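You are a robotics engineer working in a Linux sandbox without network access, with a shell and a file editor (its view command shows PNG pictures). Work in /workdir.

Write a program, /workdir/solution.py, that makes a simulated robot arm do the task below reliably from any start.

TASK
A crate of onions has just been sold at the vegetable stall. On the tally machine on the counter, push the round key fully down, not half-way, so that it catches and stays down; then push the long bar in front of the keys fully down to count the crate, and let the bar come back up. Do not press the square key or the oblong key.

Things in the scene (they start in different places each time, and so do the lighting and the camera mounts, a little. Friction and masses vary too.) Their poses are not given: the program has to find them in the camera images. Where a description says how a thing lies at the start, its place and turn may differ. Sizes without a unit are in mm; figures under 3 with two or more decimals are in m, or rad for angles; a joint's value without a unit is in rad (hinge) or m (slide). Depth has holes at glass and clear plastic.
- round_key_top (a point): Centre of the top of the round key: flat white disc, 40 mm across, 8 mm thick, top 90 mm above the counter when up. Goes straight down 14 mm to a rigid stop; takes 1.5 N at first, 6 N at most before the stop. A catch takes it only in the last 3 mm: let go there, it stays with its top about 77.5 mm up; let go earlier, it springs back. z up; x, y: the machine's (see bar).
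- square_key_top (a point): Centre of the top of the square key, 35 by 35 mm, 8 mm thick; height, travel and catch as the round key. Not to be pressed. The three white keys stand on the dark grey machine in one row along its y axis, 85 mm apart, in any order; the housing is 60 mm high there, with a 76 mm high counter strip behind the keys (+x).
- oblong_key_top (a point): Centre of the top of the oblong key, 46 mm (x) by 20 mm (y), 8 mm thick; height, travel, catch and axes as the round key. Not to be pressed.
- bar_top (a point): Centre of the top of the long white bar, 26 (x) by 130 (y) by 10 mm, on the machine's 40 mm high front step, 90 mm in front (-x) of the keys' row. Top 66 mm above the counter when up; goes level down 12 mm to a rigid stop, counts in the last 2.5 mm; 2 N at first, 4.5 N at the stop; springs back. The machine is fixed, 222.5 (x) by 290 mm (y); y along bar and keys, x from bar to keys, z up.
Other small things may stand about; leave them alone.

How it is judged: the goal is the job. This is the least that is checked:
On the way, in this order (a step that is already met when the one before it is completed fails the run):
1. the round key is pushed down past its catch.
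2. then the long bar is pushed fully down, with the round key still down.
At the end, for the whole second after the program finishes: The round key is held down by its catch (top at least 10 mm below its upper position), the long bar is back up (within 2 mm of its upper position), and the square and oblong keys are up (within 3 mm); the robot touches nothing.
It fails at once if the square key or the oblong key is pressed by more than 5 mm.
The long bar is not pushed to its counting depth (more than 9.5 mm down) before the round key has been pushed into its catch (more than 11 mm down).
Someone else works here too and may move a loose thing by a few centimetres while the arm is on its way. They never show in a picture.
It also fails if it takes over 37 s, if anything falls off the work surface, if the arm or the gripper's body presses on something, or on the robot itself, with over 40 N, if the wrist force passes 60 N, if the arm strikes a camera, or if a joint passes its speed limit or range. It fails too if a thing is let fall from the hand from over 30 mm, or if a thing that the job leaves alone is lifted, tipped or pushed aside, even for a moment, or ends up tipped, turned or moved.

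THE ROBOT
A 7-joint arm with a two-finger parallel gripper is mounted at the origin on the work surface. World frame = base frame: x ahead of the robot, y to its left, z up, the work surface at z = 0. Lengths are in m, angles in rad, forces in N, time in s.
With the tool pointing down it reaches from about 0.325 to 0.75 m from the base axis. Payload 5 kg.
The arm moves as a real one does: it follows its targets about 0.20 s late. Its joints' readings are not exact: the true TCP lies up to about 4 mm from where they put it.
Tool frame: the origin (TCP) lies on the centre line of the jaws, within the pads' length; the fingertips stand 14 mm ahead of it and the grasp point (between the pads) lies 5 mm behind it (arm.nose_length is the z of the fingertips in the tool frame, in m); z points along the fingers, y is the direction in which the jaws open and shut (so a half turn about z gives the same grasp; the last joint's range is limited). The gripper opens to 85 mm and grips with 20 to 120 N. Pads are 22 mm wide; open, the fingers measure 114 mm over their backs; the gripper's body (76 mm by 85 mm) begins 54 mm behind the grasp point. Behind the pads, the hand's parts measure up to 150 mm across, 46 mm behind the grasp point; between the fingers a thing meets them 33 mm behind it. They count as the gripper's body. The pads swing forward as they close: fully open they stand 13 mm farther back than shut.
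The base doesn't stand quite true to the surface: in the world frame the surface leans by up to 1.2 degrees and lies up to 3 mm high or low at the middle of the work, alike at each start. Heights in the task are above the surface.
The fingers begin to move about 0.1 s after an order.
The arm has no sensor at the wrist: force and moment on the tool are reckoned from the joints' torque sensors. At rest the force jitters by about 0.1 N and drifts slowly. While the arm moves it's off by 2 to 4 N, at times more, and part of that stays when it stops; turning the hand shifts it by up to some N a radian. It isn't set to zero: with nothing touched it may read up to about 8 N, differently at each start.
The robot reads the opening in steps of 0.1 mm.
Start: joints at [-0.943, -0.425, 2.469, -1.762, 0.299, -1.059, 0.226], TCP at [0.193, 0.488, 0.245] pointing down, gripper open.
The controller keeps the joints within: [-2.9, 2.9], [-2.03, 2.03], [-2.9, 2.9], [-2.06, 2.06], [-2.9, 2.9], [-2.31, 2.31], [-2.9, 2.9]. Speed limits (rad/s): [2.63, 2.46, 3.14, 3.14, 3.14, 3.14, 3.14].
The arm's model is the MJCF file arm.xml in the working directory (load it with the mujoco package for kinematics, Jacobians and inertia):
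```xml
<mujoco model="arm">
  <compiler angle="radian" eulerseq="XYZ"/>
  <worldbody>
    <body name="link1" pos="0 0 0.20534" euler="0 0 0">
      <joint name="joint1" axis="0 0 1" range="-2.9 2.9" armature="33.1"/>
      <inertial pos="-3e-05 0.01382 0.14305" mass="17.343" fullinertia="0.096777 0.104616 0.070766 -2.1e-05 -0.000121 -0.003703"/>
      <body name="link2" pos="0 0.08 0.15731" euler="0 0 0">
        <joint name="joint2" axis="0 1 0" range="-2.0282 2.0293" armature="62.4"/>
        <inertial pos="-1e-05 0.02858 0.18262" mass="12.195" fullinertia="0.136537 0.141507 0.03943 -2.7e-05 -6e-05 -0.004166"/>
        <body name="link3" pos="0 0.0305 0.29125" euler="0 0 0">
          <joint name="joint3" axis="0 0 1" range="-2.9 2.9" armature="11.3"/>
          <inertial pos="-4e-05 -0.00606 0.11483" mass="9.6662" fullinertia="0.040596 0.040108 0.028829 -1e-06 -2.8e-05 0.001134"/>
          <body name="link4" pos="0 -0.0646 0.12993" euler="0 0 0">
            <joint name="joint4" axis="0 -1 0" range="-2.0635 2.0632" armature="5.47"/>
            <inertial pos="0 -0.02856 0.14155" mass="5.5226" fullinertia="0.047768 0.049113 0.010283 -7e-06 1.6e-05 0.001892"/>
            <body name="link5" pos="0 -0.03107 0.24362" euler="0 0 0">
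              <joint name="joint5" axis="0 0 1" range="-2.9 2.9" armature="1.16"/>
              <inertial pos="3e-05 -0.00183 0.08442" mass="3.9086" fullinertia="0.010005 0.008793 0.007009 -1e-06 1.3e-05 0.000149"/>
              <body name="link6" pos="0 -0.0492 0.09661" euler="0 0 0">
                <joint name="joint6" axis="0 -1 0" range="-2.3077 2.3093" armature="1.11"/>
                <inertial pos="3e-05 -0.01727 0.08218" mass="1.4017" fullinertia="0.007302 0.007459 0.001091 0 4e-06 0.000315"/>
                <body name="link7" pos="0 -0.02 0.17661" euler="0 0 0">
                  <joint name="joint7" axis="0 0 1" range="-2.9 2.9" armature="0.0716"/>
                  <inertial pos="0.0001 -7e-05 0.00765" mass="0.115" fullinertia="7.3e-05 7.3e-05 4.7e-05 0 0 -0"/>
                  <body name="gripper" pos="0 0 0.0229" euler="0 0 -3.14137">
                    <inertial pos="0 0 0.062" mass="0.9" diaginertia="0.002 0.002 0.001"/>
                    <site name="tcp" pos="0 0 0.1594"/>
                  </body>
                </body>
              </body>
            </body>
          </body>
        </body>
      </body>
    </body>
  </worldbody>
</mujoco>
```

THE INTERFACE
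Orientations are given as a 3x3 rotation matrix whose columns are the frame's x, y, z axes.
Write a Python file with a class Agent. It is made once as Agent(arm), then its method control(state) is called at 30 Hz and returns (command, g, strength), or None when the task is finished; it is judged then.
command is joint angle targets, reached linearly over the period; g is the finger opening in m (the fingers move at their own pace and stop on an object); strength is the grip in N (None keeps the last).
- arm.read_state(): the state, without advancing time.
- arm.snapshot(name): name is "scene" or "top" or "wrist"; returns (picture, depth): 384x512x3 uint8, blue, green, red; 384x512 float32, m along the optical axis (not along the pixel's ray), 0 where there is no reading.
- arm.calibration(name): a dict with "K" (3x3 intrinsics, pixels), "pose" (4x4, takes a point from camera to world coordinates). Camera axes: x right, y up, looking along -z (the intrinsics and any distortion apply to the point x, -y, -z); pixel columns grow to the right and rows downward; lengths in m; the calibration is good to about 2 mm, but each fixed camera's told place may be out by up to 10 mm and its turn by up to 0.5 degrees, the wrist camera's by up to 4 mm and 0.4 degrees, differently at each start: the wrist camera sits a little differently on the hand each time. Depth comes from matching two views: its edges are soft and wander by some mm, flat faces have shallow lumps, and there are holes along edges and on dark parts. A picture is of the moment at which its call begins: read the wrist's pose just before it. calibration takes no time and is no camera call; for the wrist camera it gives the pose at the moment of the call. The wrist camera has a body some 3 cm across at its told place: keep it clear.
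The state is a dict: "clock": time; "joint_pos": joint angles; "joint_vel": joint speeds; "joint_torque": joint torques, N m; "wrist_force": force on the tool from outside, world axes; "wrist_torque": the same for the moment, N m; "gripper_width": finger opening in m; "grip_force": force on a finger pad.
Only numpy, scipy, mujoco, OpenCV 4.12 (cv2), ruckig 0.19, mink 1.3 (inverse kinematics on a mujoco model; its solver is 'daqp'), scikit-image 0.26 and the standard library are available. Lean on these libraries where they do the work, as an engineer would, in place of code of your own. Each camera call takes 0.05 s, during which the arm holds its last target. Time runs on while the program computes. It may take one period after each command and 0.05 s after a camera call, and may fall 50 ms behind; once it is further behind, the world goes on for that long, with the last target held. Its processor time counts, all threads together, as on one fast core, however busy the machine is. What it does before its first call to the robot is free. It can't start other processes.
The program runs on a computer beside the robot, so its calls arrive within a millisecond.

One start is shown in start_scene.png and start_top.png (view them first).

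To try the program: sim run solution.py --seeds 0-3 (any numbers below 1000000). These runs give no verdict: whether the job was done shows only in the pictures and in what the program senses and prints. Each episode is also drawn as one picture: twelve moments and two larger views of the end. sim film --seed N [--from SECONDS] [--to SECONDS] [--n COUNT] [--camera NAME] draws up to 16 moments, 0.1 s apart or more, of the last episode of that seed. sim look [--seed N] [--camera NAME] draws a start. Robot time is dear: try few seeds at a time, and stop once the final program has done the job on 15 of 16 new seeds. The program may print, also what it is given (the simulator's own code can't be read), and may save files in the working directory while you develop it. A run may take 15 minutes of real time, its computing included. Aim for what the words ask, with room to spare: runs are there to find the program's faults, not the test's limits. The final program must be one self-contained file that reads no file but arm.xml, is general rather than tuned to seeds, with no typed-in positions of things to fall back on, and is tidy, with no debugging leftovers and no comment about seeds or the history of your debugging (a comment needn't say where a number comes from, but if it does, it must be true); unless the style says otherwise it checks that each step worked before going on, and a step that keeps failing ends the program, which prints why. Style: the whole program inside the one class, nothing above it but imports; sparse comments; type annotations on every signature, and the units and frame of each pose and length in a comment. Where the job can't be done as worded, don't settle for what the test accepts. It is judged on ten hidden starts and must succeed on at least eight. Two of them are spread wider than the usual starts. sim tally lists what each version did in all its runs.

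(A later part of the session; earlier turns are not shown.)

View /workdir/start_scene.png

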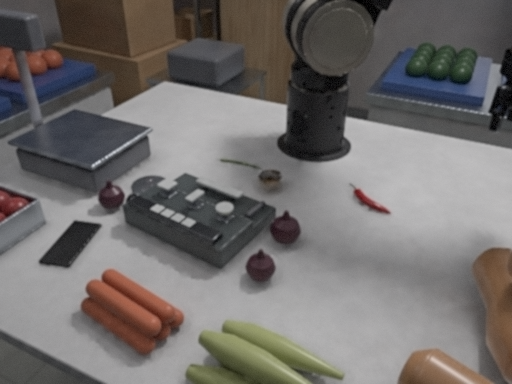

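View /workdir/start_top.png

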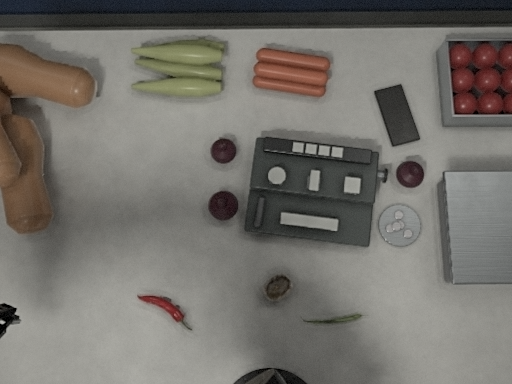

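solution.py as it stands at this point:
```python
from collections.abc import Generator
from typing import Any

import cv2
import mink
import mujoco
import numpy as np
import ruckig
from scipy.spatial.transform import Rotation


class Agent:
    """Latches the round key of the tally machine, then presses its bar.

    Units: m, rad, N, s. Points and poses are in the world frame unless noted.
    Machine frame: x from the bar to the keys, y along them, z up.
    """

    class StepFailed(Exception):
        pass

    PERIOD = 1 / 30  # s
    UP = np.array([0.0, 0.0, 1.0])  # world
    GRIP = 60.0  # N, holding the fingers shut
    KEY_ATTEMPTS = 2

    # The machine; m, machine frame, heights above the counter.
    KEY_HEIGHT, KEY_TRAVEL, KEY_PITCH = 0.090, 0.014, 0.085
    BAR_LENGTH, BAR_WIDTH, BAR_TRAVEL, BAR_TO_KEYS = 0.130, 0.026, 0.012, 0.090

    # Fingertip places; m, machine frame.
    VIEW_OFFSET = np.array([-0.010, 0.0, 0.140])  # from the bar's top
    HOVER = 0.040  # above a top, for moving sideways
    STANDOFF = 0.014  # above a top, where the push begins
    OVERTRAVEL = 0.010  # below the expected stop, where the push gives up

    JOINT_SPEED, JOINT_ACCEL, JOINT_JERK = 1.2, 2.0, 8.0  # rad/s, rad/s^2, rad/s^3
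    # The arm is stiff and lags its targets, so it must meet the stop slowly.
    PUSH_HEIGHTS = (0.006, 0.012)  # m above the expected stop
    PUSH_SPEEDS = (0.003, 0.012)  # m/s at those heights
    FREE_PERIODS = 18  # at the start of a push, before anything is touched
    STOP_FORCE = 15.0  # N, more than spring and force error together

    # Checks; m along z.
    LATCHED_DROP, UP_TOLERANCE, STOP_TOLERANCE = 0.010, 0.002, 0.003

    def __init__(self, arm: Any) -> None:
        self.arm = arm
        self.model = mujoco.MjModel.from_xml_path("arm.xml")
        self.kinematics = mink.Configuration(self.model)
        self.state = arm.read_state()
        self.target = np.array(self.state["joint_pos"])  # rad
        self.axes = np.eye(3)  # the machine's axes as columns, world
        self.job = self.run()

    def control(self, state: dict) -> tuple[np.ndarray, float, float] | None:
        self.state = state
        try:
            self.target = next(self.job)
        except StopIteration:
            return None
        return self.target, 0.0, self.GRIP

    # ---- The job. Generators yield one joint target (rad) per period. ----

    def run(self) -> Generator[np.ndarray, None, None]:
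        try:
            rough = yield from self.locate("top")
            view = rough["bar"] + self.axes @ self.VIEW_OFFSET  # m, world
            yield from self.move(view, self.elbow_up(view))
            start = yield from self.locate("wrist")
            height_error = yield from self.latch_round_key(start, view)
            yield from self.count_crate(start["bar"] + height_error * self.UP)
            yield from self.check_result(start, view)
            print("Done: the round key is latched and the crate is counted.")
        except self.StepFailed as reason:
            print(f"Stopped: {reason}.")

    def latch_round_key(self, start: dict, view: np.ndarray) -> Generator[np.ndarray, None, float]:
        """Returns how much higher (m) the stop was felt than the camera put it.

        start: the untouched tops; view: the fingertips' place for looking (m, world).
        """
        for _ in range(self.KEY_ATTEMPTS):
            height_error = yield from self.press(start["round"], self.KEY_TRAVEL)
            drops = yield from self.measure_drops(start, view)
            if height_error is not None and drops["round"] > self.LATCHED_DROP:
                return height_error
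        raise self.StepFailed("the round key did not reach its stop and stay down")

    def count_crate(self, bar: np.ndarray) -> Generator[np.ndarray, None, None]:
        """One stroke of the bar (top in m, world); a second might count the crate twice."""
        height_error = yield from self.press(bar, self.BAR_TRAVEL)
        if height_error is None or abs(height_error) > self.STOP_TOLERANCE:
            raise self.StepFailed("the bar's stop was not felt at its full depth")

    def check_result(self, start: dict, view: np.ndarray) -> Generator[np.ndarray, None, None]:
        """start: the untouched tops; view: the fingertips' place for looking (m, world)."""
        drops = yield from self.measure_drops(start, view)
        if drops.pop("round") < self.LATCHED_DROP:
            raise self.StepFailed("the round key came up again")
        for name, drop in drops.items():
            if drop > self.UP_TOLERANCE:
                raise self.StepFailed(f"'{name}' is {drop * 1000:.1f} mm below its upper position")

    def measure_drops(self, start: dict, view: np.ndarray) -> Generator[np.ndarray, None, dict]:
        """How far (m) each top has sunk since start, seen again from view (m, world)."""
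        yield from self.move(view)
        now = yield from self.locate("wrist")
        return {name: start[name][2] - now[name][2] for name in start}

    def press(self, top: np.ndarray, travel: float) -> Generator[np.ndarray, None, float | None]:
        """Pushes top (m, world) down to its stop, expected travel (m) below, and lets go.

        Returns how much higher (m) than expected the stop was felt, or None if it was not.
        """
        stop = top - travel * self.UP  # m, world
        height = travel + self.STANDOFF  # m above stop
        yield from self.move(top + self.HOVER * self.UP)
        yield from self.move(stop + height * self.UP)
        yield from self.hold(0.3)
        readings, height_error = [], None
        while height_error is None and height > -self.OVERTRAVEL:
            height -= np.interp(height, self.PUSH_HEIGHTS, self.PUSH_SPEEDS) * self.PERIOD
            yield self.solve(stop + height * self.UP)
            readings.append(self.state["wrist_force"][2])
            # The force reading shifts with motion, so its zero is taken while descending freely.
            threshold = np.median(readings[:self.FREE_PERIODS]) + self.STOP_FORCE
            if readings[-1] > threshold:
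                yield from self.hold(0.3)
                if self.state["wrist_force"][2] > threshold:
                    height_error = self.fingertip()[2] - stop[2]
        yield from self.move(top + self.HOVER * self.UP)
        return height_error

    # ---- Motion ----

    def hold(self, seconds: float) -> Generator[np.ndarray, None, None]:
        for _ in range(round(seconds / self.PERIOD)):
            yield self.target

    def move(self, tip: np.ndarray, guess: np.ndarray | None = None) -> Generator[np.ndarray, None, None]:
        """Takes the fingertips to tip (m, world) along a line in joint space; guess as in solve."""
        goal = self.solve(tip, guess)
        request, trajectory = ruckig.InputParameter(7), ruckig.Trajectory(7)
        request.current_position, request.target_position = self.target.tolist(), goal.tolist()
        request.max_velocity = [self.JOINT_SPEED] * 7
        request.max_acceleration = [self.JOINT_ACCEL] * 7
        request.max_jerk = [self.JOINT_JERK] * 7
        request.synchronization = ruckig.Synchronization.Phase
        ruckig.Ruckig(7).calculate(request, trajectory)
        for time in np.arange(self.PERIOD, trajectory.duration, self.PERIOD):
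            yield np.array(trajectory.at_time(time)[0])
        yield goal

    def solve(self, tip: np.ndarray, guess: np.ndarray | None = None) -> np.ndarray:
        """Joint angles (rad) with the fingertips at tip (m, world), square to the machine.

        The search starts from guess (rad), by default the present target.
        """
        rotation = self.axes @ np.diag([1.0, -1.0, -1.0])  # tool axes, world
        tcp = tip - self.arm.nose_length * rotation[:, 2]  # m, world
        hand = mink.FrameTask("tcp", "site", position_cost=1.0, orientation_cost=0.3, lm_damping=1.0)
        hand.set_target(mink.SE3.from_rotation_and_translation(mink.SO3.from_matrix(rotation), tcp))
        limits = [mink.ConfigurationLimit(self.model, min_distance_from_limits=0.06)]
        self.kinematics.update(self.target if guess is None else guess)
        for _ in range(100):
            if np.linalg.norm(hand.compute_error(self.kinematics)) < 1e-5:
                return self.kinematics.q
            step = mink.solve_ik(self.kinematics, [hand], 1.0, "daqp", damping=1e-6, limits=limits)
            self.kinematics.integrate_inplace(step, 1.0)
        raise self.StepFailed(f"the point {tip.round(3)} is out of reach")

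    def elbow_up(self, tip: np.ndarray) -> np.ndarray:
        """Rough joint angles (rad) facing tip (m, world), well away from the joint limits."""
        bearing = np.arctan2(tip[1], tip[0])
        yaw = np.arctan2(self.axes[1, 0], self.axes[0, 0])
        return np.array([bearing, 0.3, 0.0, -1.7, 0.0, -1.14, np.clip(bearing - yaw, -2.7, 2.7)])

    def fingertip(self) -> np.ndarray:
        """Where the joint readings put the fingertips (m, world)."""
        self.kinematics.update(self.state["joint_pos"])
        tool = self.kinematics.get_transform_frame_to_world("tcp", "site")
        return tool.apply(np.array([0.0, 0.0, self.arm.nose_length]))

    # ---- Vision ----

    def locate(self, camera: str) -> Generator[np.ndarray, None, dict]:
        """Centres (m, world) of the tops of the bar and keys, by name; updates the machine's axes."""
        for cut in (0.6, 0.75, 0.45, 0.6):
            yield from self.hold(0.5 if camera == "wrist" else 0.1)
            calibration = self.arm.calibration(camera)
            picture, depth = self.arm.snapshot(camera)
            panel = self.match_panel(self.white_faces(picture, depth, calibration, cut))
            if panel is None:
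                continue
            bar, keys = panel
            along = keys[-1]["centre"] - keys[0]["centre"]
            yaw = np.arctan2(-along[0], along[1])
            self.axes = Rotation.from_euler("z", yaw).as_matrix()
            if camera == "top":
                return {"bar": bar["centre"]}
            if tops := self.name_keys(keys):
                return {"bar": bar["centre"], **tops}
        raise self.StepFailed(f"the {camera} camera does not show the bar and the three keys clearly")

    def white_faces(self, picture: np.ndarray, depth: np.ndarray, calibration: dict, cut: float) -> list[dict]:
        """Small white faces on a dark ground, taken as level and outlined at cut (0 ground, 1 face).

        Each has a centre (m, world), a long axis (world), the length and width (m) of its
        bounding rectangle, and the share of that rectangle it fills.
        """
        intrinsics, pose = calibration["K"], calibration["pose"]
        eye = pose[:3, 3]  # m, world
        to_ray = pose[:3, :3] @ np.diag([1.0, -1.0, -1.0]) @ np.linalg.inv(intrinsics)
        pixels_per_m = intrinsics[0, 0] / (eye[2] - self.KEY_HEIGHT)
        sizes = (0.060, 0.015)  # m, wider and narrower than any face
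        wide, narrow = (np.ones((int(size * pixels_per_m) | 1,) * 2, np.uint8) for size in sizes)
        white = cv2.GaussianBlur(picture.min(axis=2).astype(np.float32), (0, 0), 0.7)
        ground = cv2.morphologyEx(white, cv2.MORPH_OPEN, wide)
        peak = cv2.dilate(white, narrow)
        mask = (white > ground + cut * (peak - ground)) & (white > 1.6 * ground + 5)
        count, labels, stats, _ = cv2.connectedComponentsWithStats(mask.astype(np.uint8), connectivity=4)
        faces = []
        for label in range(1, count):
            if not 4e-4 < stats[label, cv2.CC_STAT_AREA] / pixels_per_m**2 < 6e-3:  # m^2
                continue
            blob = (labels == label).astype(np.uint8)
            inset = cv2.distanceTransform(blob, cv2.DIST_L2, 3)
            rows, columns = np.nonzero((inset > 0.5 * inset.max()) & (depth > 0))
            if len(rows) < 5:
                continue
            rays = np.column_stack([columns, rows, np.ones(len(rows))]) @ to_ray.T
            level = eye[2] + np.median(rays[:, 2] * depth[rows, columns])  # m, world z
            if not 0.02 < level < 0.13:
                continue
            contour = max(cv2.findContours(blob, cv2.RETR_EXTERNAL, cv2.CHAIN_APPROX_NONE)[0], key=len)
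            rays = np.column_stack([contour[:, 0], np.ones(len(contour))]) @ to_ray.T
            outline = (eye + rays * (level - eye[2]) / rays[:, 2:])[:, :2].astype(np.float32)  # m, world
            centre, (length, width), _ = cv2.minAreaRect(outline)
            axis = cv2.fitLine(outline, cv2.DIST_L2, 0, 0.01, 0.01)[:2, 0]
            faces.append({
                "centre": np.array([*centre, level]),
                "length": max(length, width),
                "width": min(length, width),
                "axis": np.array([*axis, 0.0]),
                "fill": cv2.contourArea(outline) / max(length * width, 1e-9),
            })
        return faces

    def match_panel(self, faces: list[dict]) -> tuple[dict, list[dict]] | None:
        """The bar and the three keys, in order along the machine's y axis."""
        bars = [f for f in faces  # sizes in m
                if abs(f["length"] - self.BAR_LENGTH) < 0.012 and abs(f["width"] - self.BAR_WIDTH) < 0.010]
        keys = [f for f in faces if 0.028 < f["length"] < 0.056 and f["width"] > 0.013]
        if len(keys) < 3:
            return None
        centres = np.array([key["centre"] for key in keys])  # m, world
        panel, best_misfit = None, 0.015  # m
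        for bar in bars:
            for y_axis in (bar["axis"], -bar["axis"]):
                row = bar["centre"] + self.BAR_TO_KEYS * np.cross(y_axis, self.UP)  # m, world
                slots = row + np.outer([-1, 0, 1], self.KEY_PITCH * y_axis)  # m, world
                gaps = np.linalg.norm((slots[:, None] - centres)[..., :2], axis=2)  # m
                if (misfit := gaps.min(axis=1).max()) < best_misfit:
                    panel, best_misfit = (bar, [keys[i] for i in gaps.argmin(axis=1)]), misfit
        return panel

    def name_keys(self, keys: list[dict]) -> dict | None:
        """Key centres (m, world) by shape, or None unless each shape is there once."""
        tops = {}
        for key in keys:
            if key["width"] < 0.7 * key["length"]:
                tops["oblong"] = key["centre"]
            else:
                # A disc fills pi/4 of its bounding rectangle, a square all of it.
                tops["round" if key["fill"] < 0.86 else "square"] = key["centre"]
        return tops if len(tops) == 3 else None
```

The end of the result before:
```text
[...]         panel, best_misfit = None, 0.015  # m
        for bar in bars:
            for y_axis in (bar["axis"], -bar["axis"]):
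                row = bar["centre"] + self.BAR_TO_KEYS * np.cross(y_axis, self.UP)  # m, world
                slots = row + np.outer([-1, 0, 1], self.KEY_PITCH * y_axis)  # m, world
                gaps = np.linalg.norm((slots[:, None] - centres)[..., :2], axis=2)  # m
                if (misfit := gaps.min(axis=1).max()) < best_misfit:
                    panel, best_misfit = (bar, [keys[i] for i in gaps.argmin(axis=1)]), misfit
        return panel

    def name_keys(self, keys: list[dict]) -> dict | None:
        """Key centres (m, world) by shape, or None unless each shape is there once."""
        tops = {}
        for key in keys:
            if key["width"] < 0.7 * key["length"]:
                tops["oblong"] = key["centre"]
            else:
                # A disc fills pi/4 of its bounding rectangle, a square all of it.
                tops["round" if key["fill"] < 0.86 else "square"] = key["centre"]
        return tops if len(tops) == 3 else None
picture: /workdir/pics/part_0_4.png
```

```bash
cd /workdir; cat > stress.py <<'E'
import pickle,glob,numpy as np,collections
from solution import Agent
class A:
    def read_state(s): return {'joint_pos':np.zeros(7)}
a=Agent(A());rng=np.random.default_rng(0);C=collections.Counter()
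for f in glob.glob('data/r*.pkl'):
    S=pickle.load(open(f,'rb'))[1]
    for i,(im,dep,c) in enumerate(S[:3]):
        def det(im):
            for n,cut in enumerate((.6,.75,.45)):
                p=a.match_panel(a.white_faces(im,dep,c,cut))
                if p and i==0: return n,p[0]['centre']
                if p and (t:=a.name_keys(p[1])): return n,t['round']
            return None,None
        ref=det(im)[1]
        for g in (.35,.6,1,1.5,2):
          for r in range(2):
            v,u=np.mgrid[:384,:512];sh=1+.3*np.sin(u/rng.uniform(25,80)+v/rng.uniform(25,80)+rng.uniform(0,6))
            n,p=det(np.clip(im*g*sh[...,None]+rng.normal(0,4,im.shape),0,255).astype(np.uint8))
            C['top' if i==0 else 'wrist',g,'miss' if p is None else f'ok{n}' if np.linalg.norm(p-ref)<.004 else 'WRONG']+=1
for k in sorted(C):print(k,C[k])
E
python stress.py
```

View /workdir/pics/part_0_4.png

```text
('top', 0.35, 'ok0') 10
('top', 0.6, 'ok0') 10
('top', 1, 'ok0') 10
('top', 1.5, 'ok0') 10
('top', 2, 'miss') 10
('wrist', 0.35, 'miss') 1
('wrist', 0.35, 'ok0') 19
('wrist', 0.6, 'miss') 2
('wrist', 0.6, 'ok0') 18
('wrist', 1, 'miss') 1
('wrist', 1, 'ok0') 19
('wrist', 1.5, 'miss') 4
('wrist', 1.5, 'ok0') 15
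('wrist', 1.5, 'ok1') 1
('wrist', 2, 'miss') 20
```

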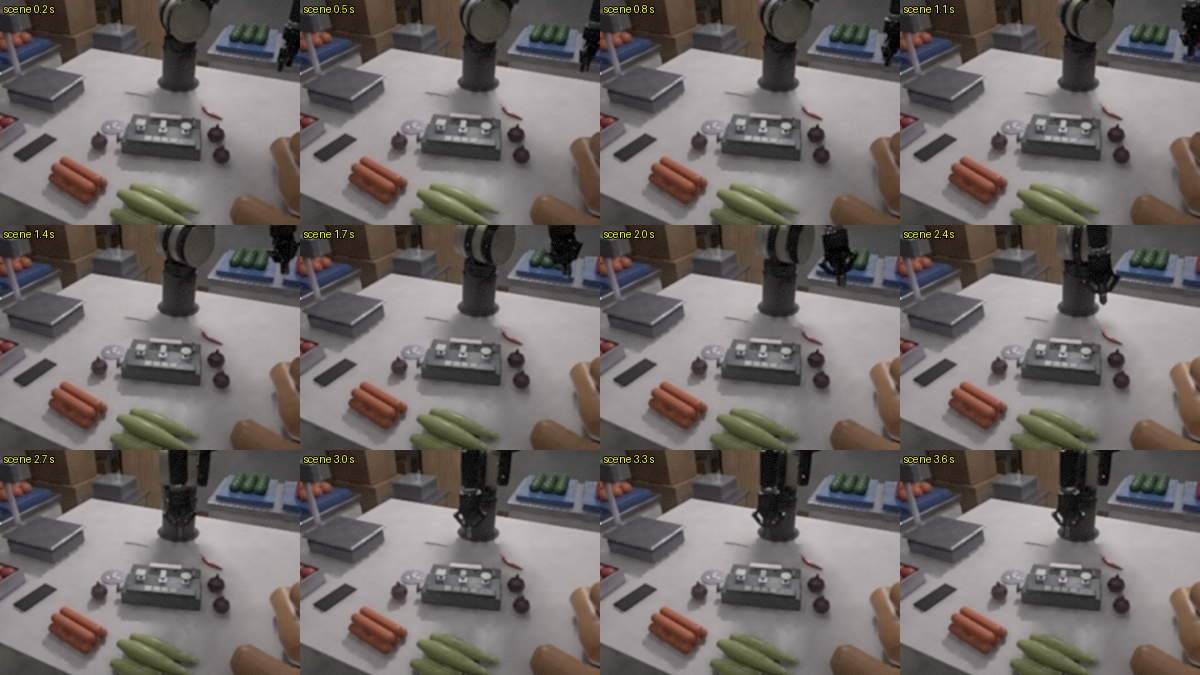

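```bash
cd /workdir; cat > c.py <<'E'
import pickle,glob,numpy as np,cv2
for f in glob.glob('data/r*.pkl'):
    S=pickle.load(open(f,'rb'))[1]
    im,dep,c=S[1];K=c['K'];P=c['pose'];v,u=np.mgrid[:384,:512]
    z=(np.stack([(u-K[0,2])/K[0,0]*dep,-(v-K[1,2])/K[1,1]*dep,-dep],-1)@P[:3,:3].T+P[:3,3])[40:125,140:400,2]
    w=im.min(2)[40:125,140:400];h=np.median(z)
    print(np.percentile(w[abs(z-h)<.003],[5,50,95]),np.percentile(w[(z>h+.024)&(z<.11)],[10,50,95]))
E
python c.py; for r in 1.4 1.25; do sed "s/white > 1.6 \* ground/white > $r * ground/" solution.py > /tmp/solution.py; cp stress.py /tmp/; echo $r; python /tmp/stress.py; done
```

```text
[ 57.  90. 100.] [180. 183. 188.]
[ 51.  97. 114.] [182. 187. 196.]
[55. 85. 97.] [177. 184. 190.]
[60. 88. 98.] [128. 163. 171.]
[ 49.  89. 102.] [182. 185. 191.]
1.4
('top', 0.35, 'ok0') 10
('top', 0.6, 'ok0') 10
('top', 1, 'ok0') 10
('top', 1.5, 'ok0') 10
('top', 2, 'miss') 10
('wrist', 0.35, 'ok0') 20
('wrist', 0.6, 'ok0') 20
('wrist', 1, 'ok0') 20
('wrist', 1.5, 'ok0') 19
('wrist', 1.5, 'ok1') 1
('wrist', 2, 'miss') 20
1.25
('top', 0.35, 'ok0') 10
('top', 0.6, 'ok0') 10
('top', 1, 'ok0') 10
('top', 1.5, 'ok0') 10
('top', 2, 'miss') 10
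('wrist', 0.35, 'ok0') 20
('wrist', 0.6, 'ok0') 20
('wrist', 1, 'ok0') 20
('wrist', 1.5, 'ok0') 17
('wrist', 1.5, 'ok1') 3
('wrist', 2, 'miss') 20
```

```bash
cd /workdir; sed -i 's/white > 1.6 \* ground/white > 1.35 * ground/; s/# m, wider and narrower than any face/# m, more and less than the width of any face/' solution.py; sim run solution.py --seeds 100-107 | grep -v drawn
```

```text
seed 100: ran (23.27 s)
  peaks (forces smoothed over 0.04 s; joint_speed as a share of its limit): {'wrist_N': 27.17, 'joint_speed': 0.38}
  printed:
    Done: the round key is latched and the crate is counted.
seed 101: ran (24.0 s)
  peaks (forces smoothed over 0.04 s; joint_speed as a share of its limit): {'wrist_N': 30.27, 'joint_speed': 0.38}
  printed:
    Done: the round key is latched and the crate is counted.
seed 102: ran (22.5 s)
  peaks (forces smoothed over 0.04 s; joint_speed as a share of its limit): {'wrist_N': 25.69, 'joint_speed': 0.38}
  printed:
    Done: the round key is latched and the crate is counted.
seed 103: ran (23.0 s)
  peaks (forces smoothed over 0.04 s; joint_speed as a share of its limit): {'wrist_N': 26.53, 'joint_speed': 0.38}
  printed:
    Done: the round key is latched and the crate is counted.
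seed 104: ran (23.67 s)
  peaks (forces smoothed over 0.04 s; joint_speed as a share of its limit): {'wrist_N': 30.23, 'joint_speed': 0.38}
  printed:
    Done: the round key is latched and the crate is counted.
seed 105: ran (23.13 s)
  peaks (forces smoothed over 0.04 s; joint_speed as a share of its limit): {'wrist_N': 25.09, 'joint_speed': 0.38}
  printed:
    Done: the round key is latched and the crate is counted.
seed 106: ran (24.2 s)
  peaks (forces smoothed over 0.04 s; joint_speed as a share of its limit): {'wrist_N': 30.46, 'joint_speed': 0.38}
  printed:
    Done: the round key is latched and the crate is counted.
seed 107: ran (23.03 s)
  peaks (forces smoothed over 0.04 s; joint_speed as a share of its limit): {'wrist_N': 26.35, 'joint_speed': 0.38}
  printed:
    Done: the round key is latched and the crate is counted.
8 run
```

```bash
cd /workdir; sim run solution.py --seeds 108-115 | grep -v drawn; sim tally; python - <<'E'
import glob,cv2,numpy as np
fs=[glob.glob(f'pics/film_*_{s}.png')[0] for s in range(100,116)]
t=[cv2.resize(cv2.imread(f)[675:],(600,225),interpolation=cv2.INTER_AREA) for f in fs]
t+= [t[0]*0]*2
cv2.imwrite('ends.png',np.vstack([np.hstack(t[i:i+3]) for i in range(0,18,3)]))
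E
```

View /workdir/ends.png

```text
seed 108: ran (22.5 s)
  peaks (forces smoothed over 0.04 s; joint_speed as a share of its limit): {'wrist_N': 25.09, 'joint_speed': 0.38}
  printed:
    Done: the round key is latched and the crate is counted.
seed 109: ran (24.03 s)
  peaks (forces smoothed over 0.04 s; joint_speed as a share of its limit): {'wrist_N': 25.34, 'joint_speed': 0.38}
  printed:
    Done: the round key is latched and the crate is counted.
seed 110: ran (23.8 s)
  peaks (forces smoothed over 0.04 s; joint_speed as a share of its limit): {'wrist_N': 29.57, 'joint_speed': 0.38}
  printed:
    Done: the round key is latched and the crate is counted.
seed 111: ran (23.13 s)
  peaks (forces smoothed over 0.04 s; joint_speed as a share of its limit): {'wrist_N': 25.95, 'joint_speed': 0.38}
  printed:
    Done: the round key is latched and the crate is counted.
seed 112: ran (23.5 s)
  peaks (forces smoothed over 0.04 s; joint_speed as a share of its limit): {'wrist_N': 24.93, 'joint_speed': 0.38}
  printed:
    Done: the round key is latched and the crate is counted.
seed 113: ran (22.93 s)
  peaks (forces smoothed over 0.04 s; joint_speed as a share of its limit): {'wrist_N': 24.07, 'joint_speed': 0.38}
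  printed:
    Done: the round key is latched and the crate is counted.
seed 114: ran (22.8 s)
  peaks (forces smoothed over 0.04 s; joint_speed as a share of its limit): {'wrist_N': 27.01, 'joint_speed': 0.38}
  printed:
    Done: the round key is latched and the crate is counted.
seed 115: ran (21.87 s)
  peaks (forces smoothed over 0.04 s; joint_speed as a share of its limit): {'wrist_N': 29.85, 'joint_speed': 0.38}
  printed:
    Done: the round key is latched and the crate is counted.
8 run
version 1, probe.py: 6 runs, on seeds 0-5; peak wrist force 0 N, highest fall 0 mm, largest shift of a thing to be left alone 0 mm
version 2, dbg.py: 1 runs, on seeds 0; peak wrist force 34 N, highest fall 0 mm, largest shift of a thing to be left alone 0 mm
version 3, dbg.py: 5 runs, on seeds 1-5; peak wrist force 31 N, highest fall 0 mm, largest shift of a thing to be left alone 0 mm
version 4, solution.py as it stands: 16 runs, on seeds 100-115; peak wrist force 30 N, highest fall 0 mm, largest shift of a thing to be left alone 0 mm
```

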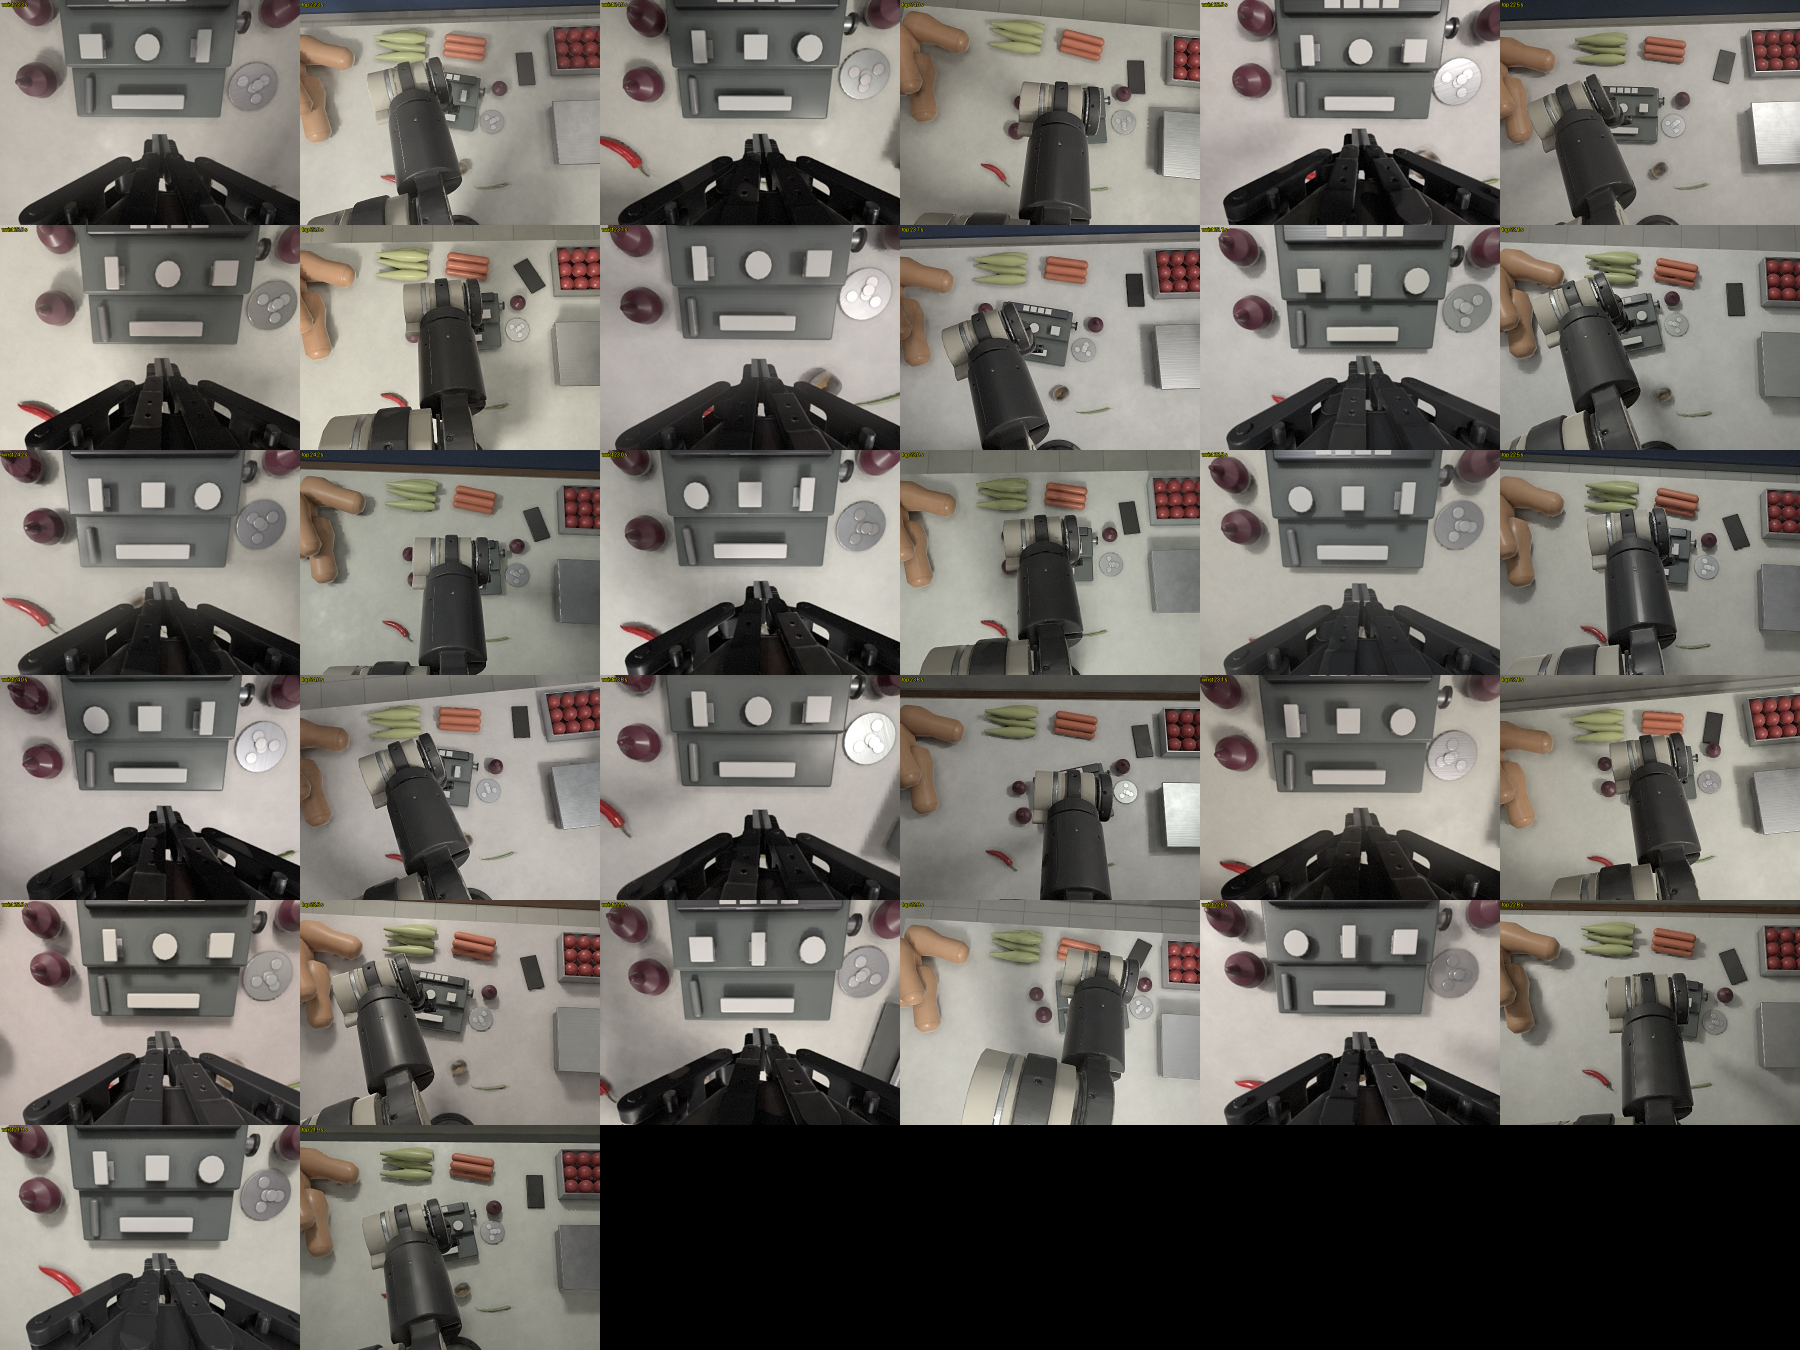

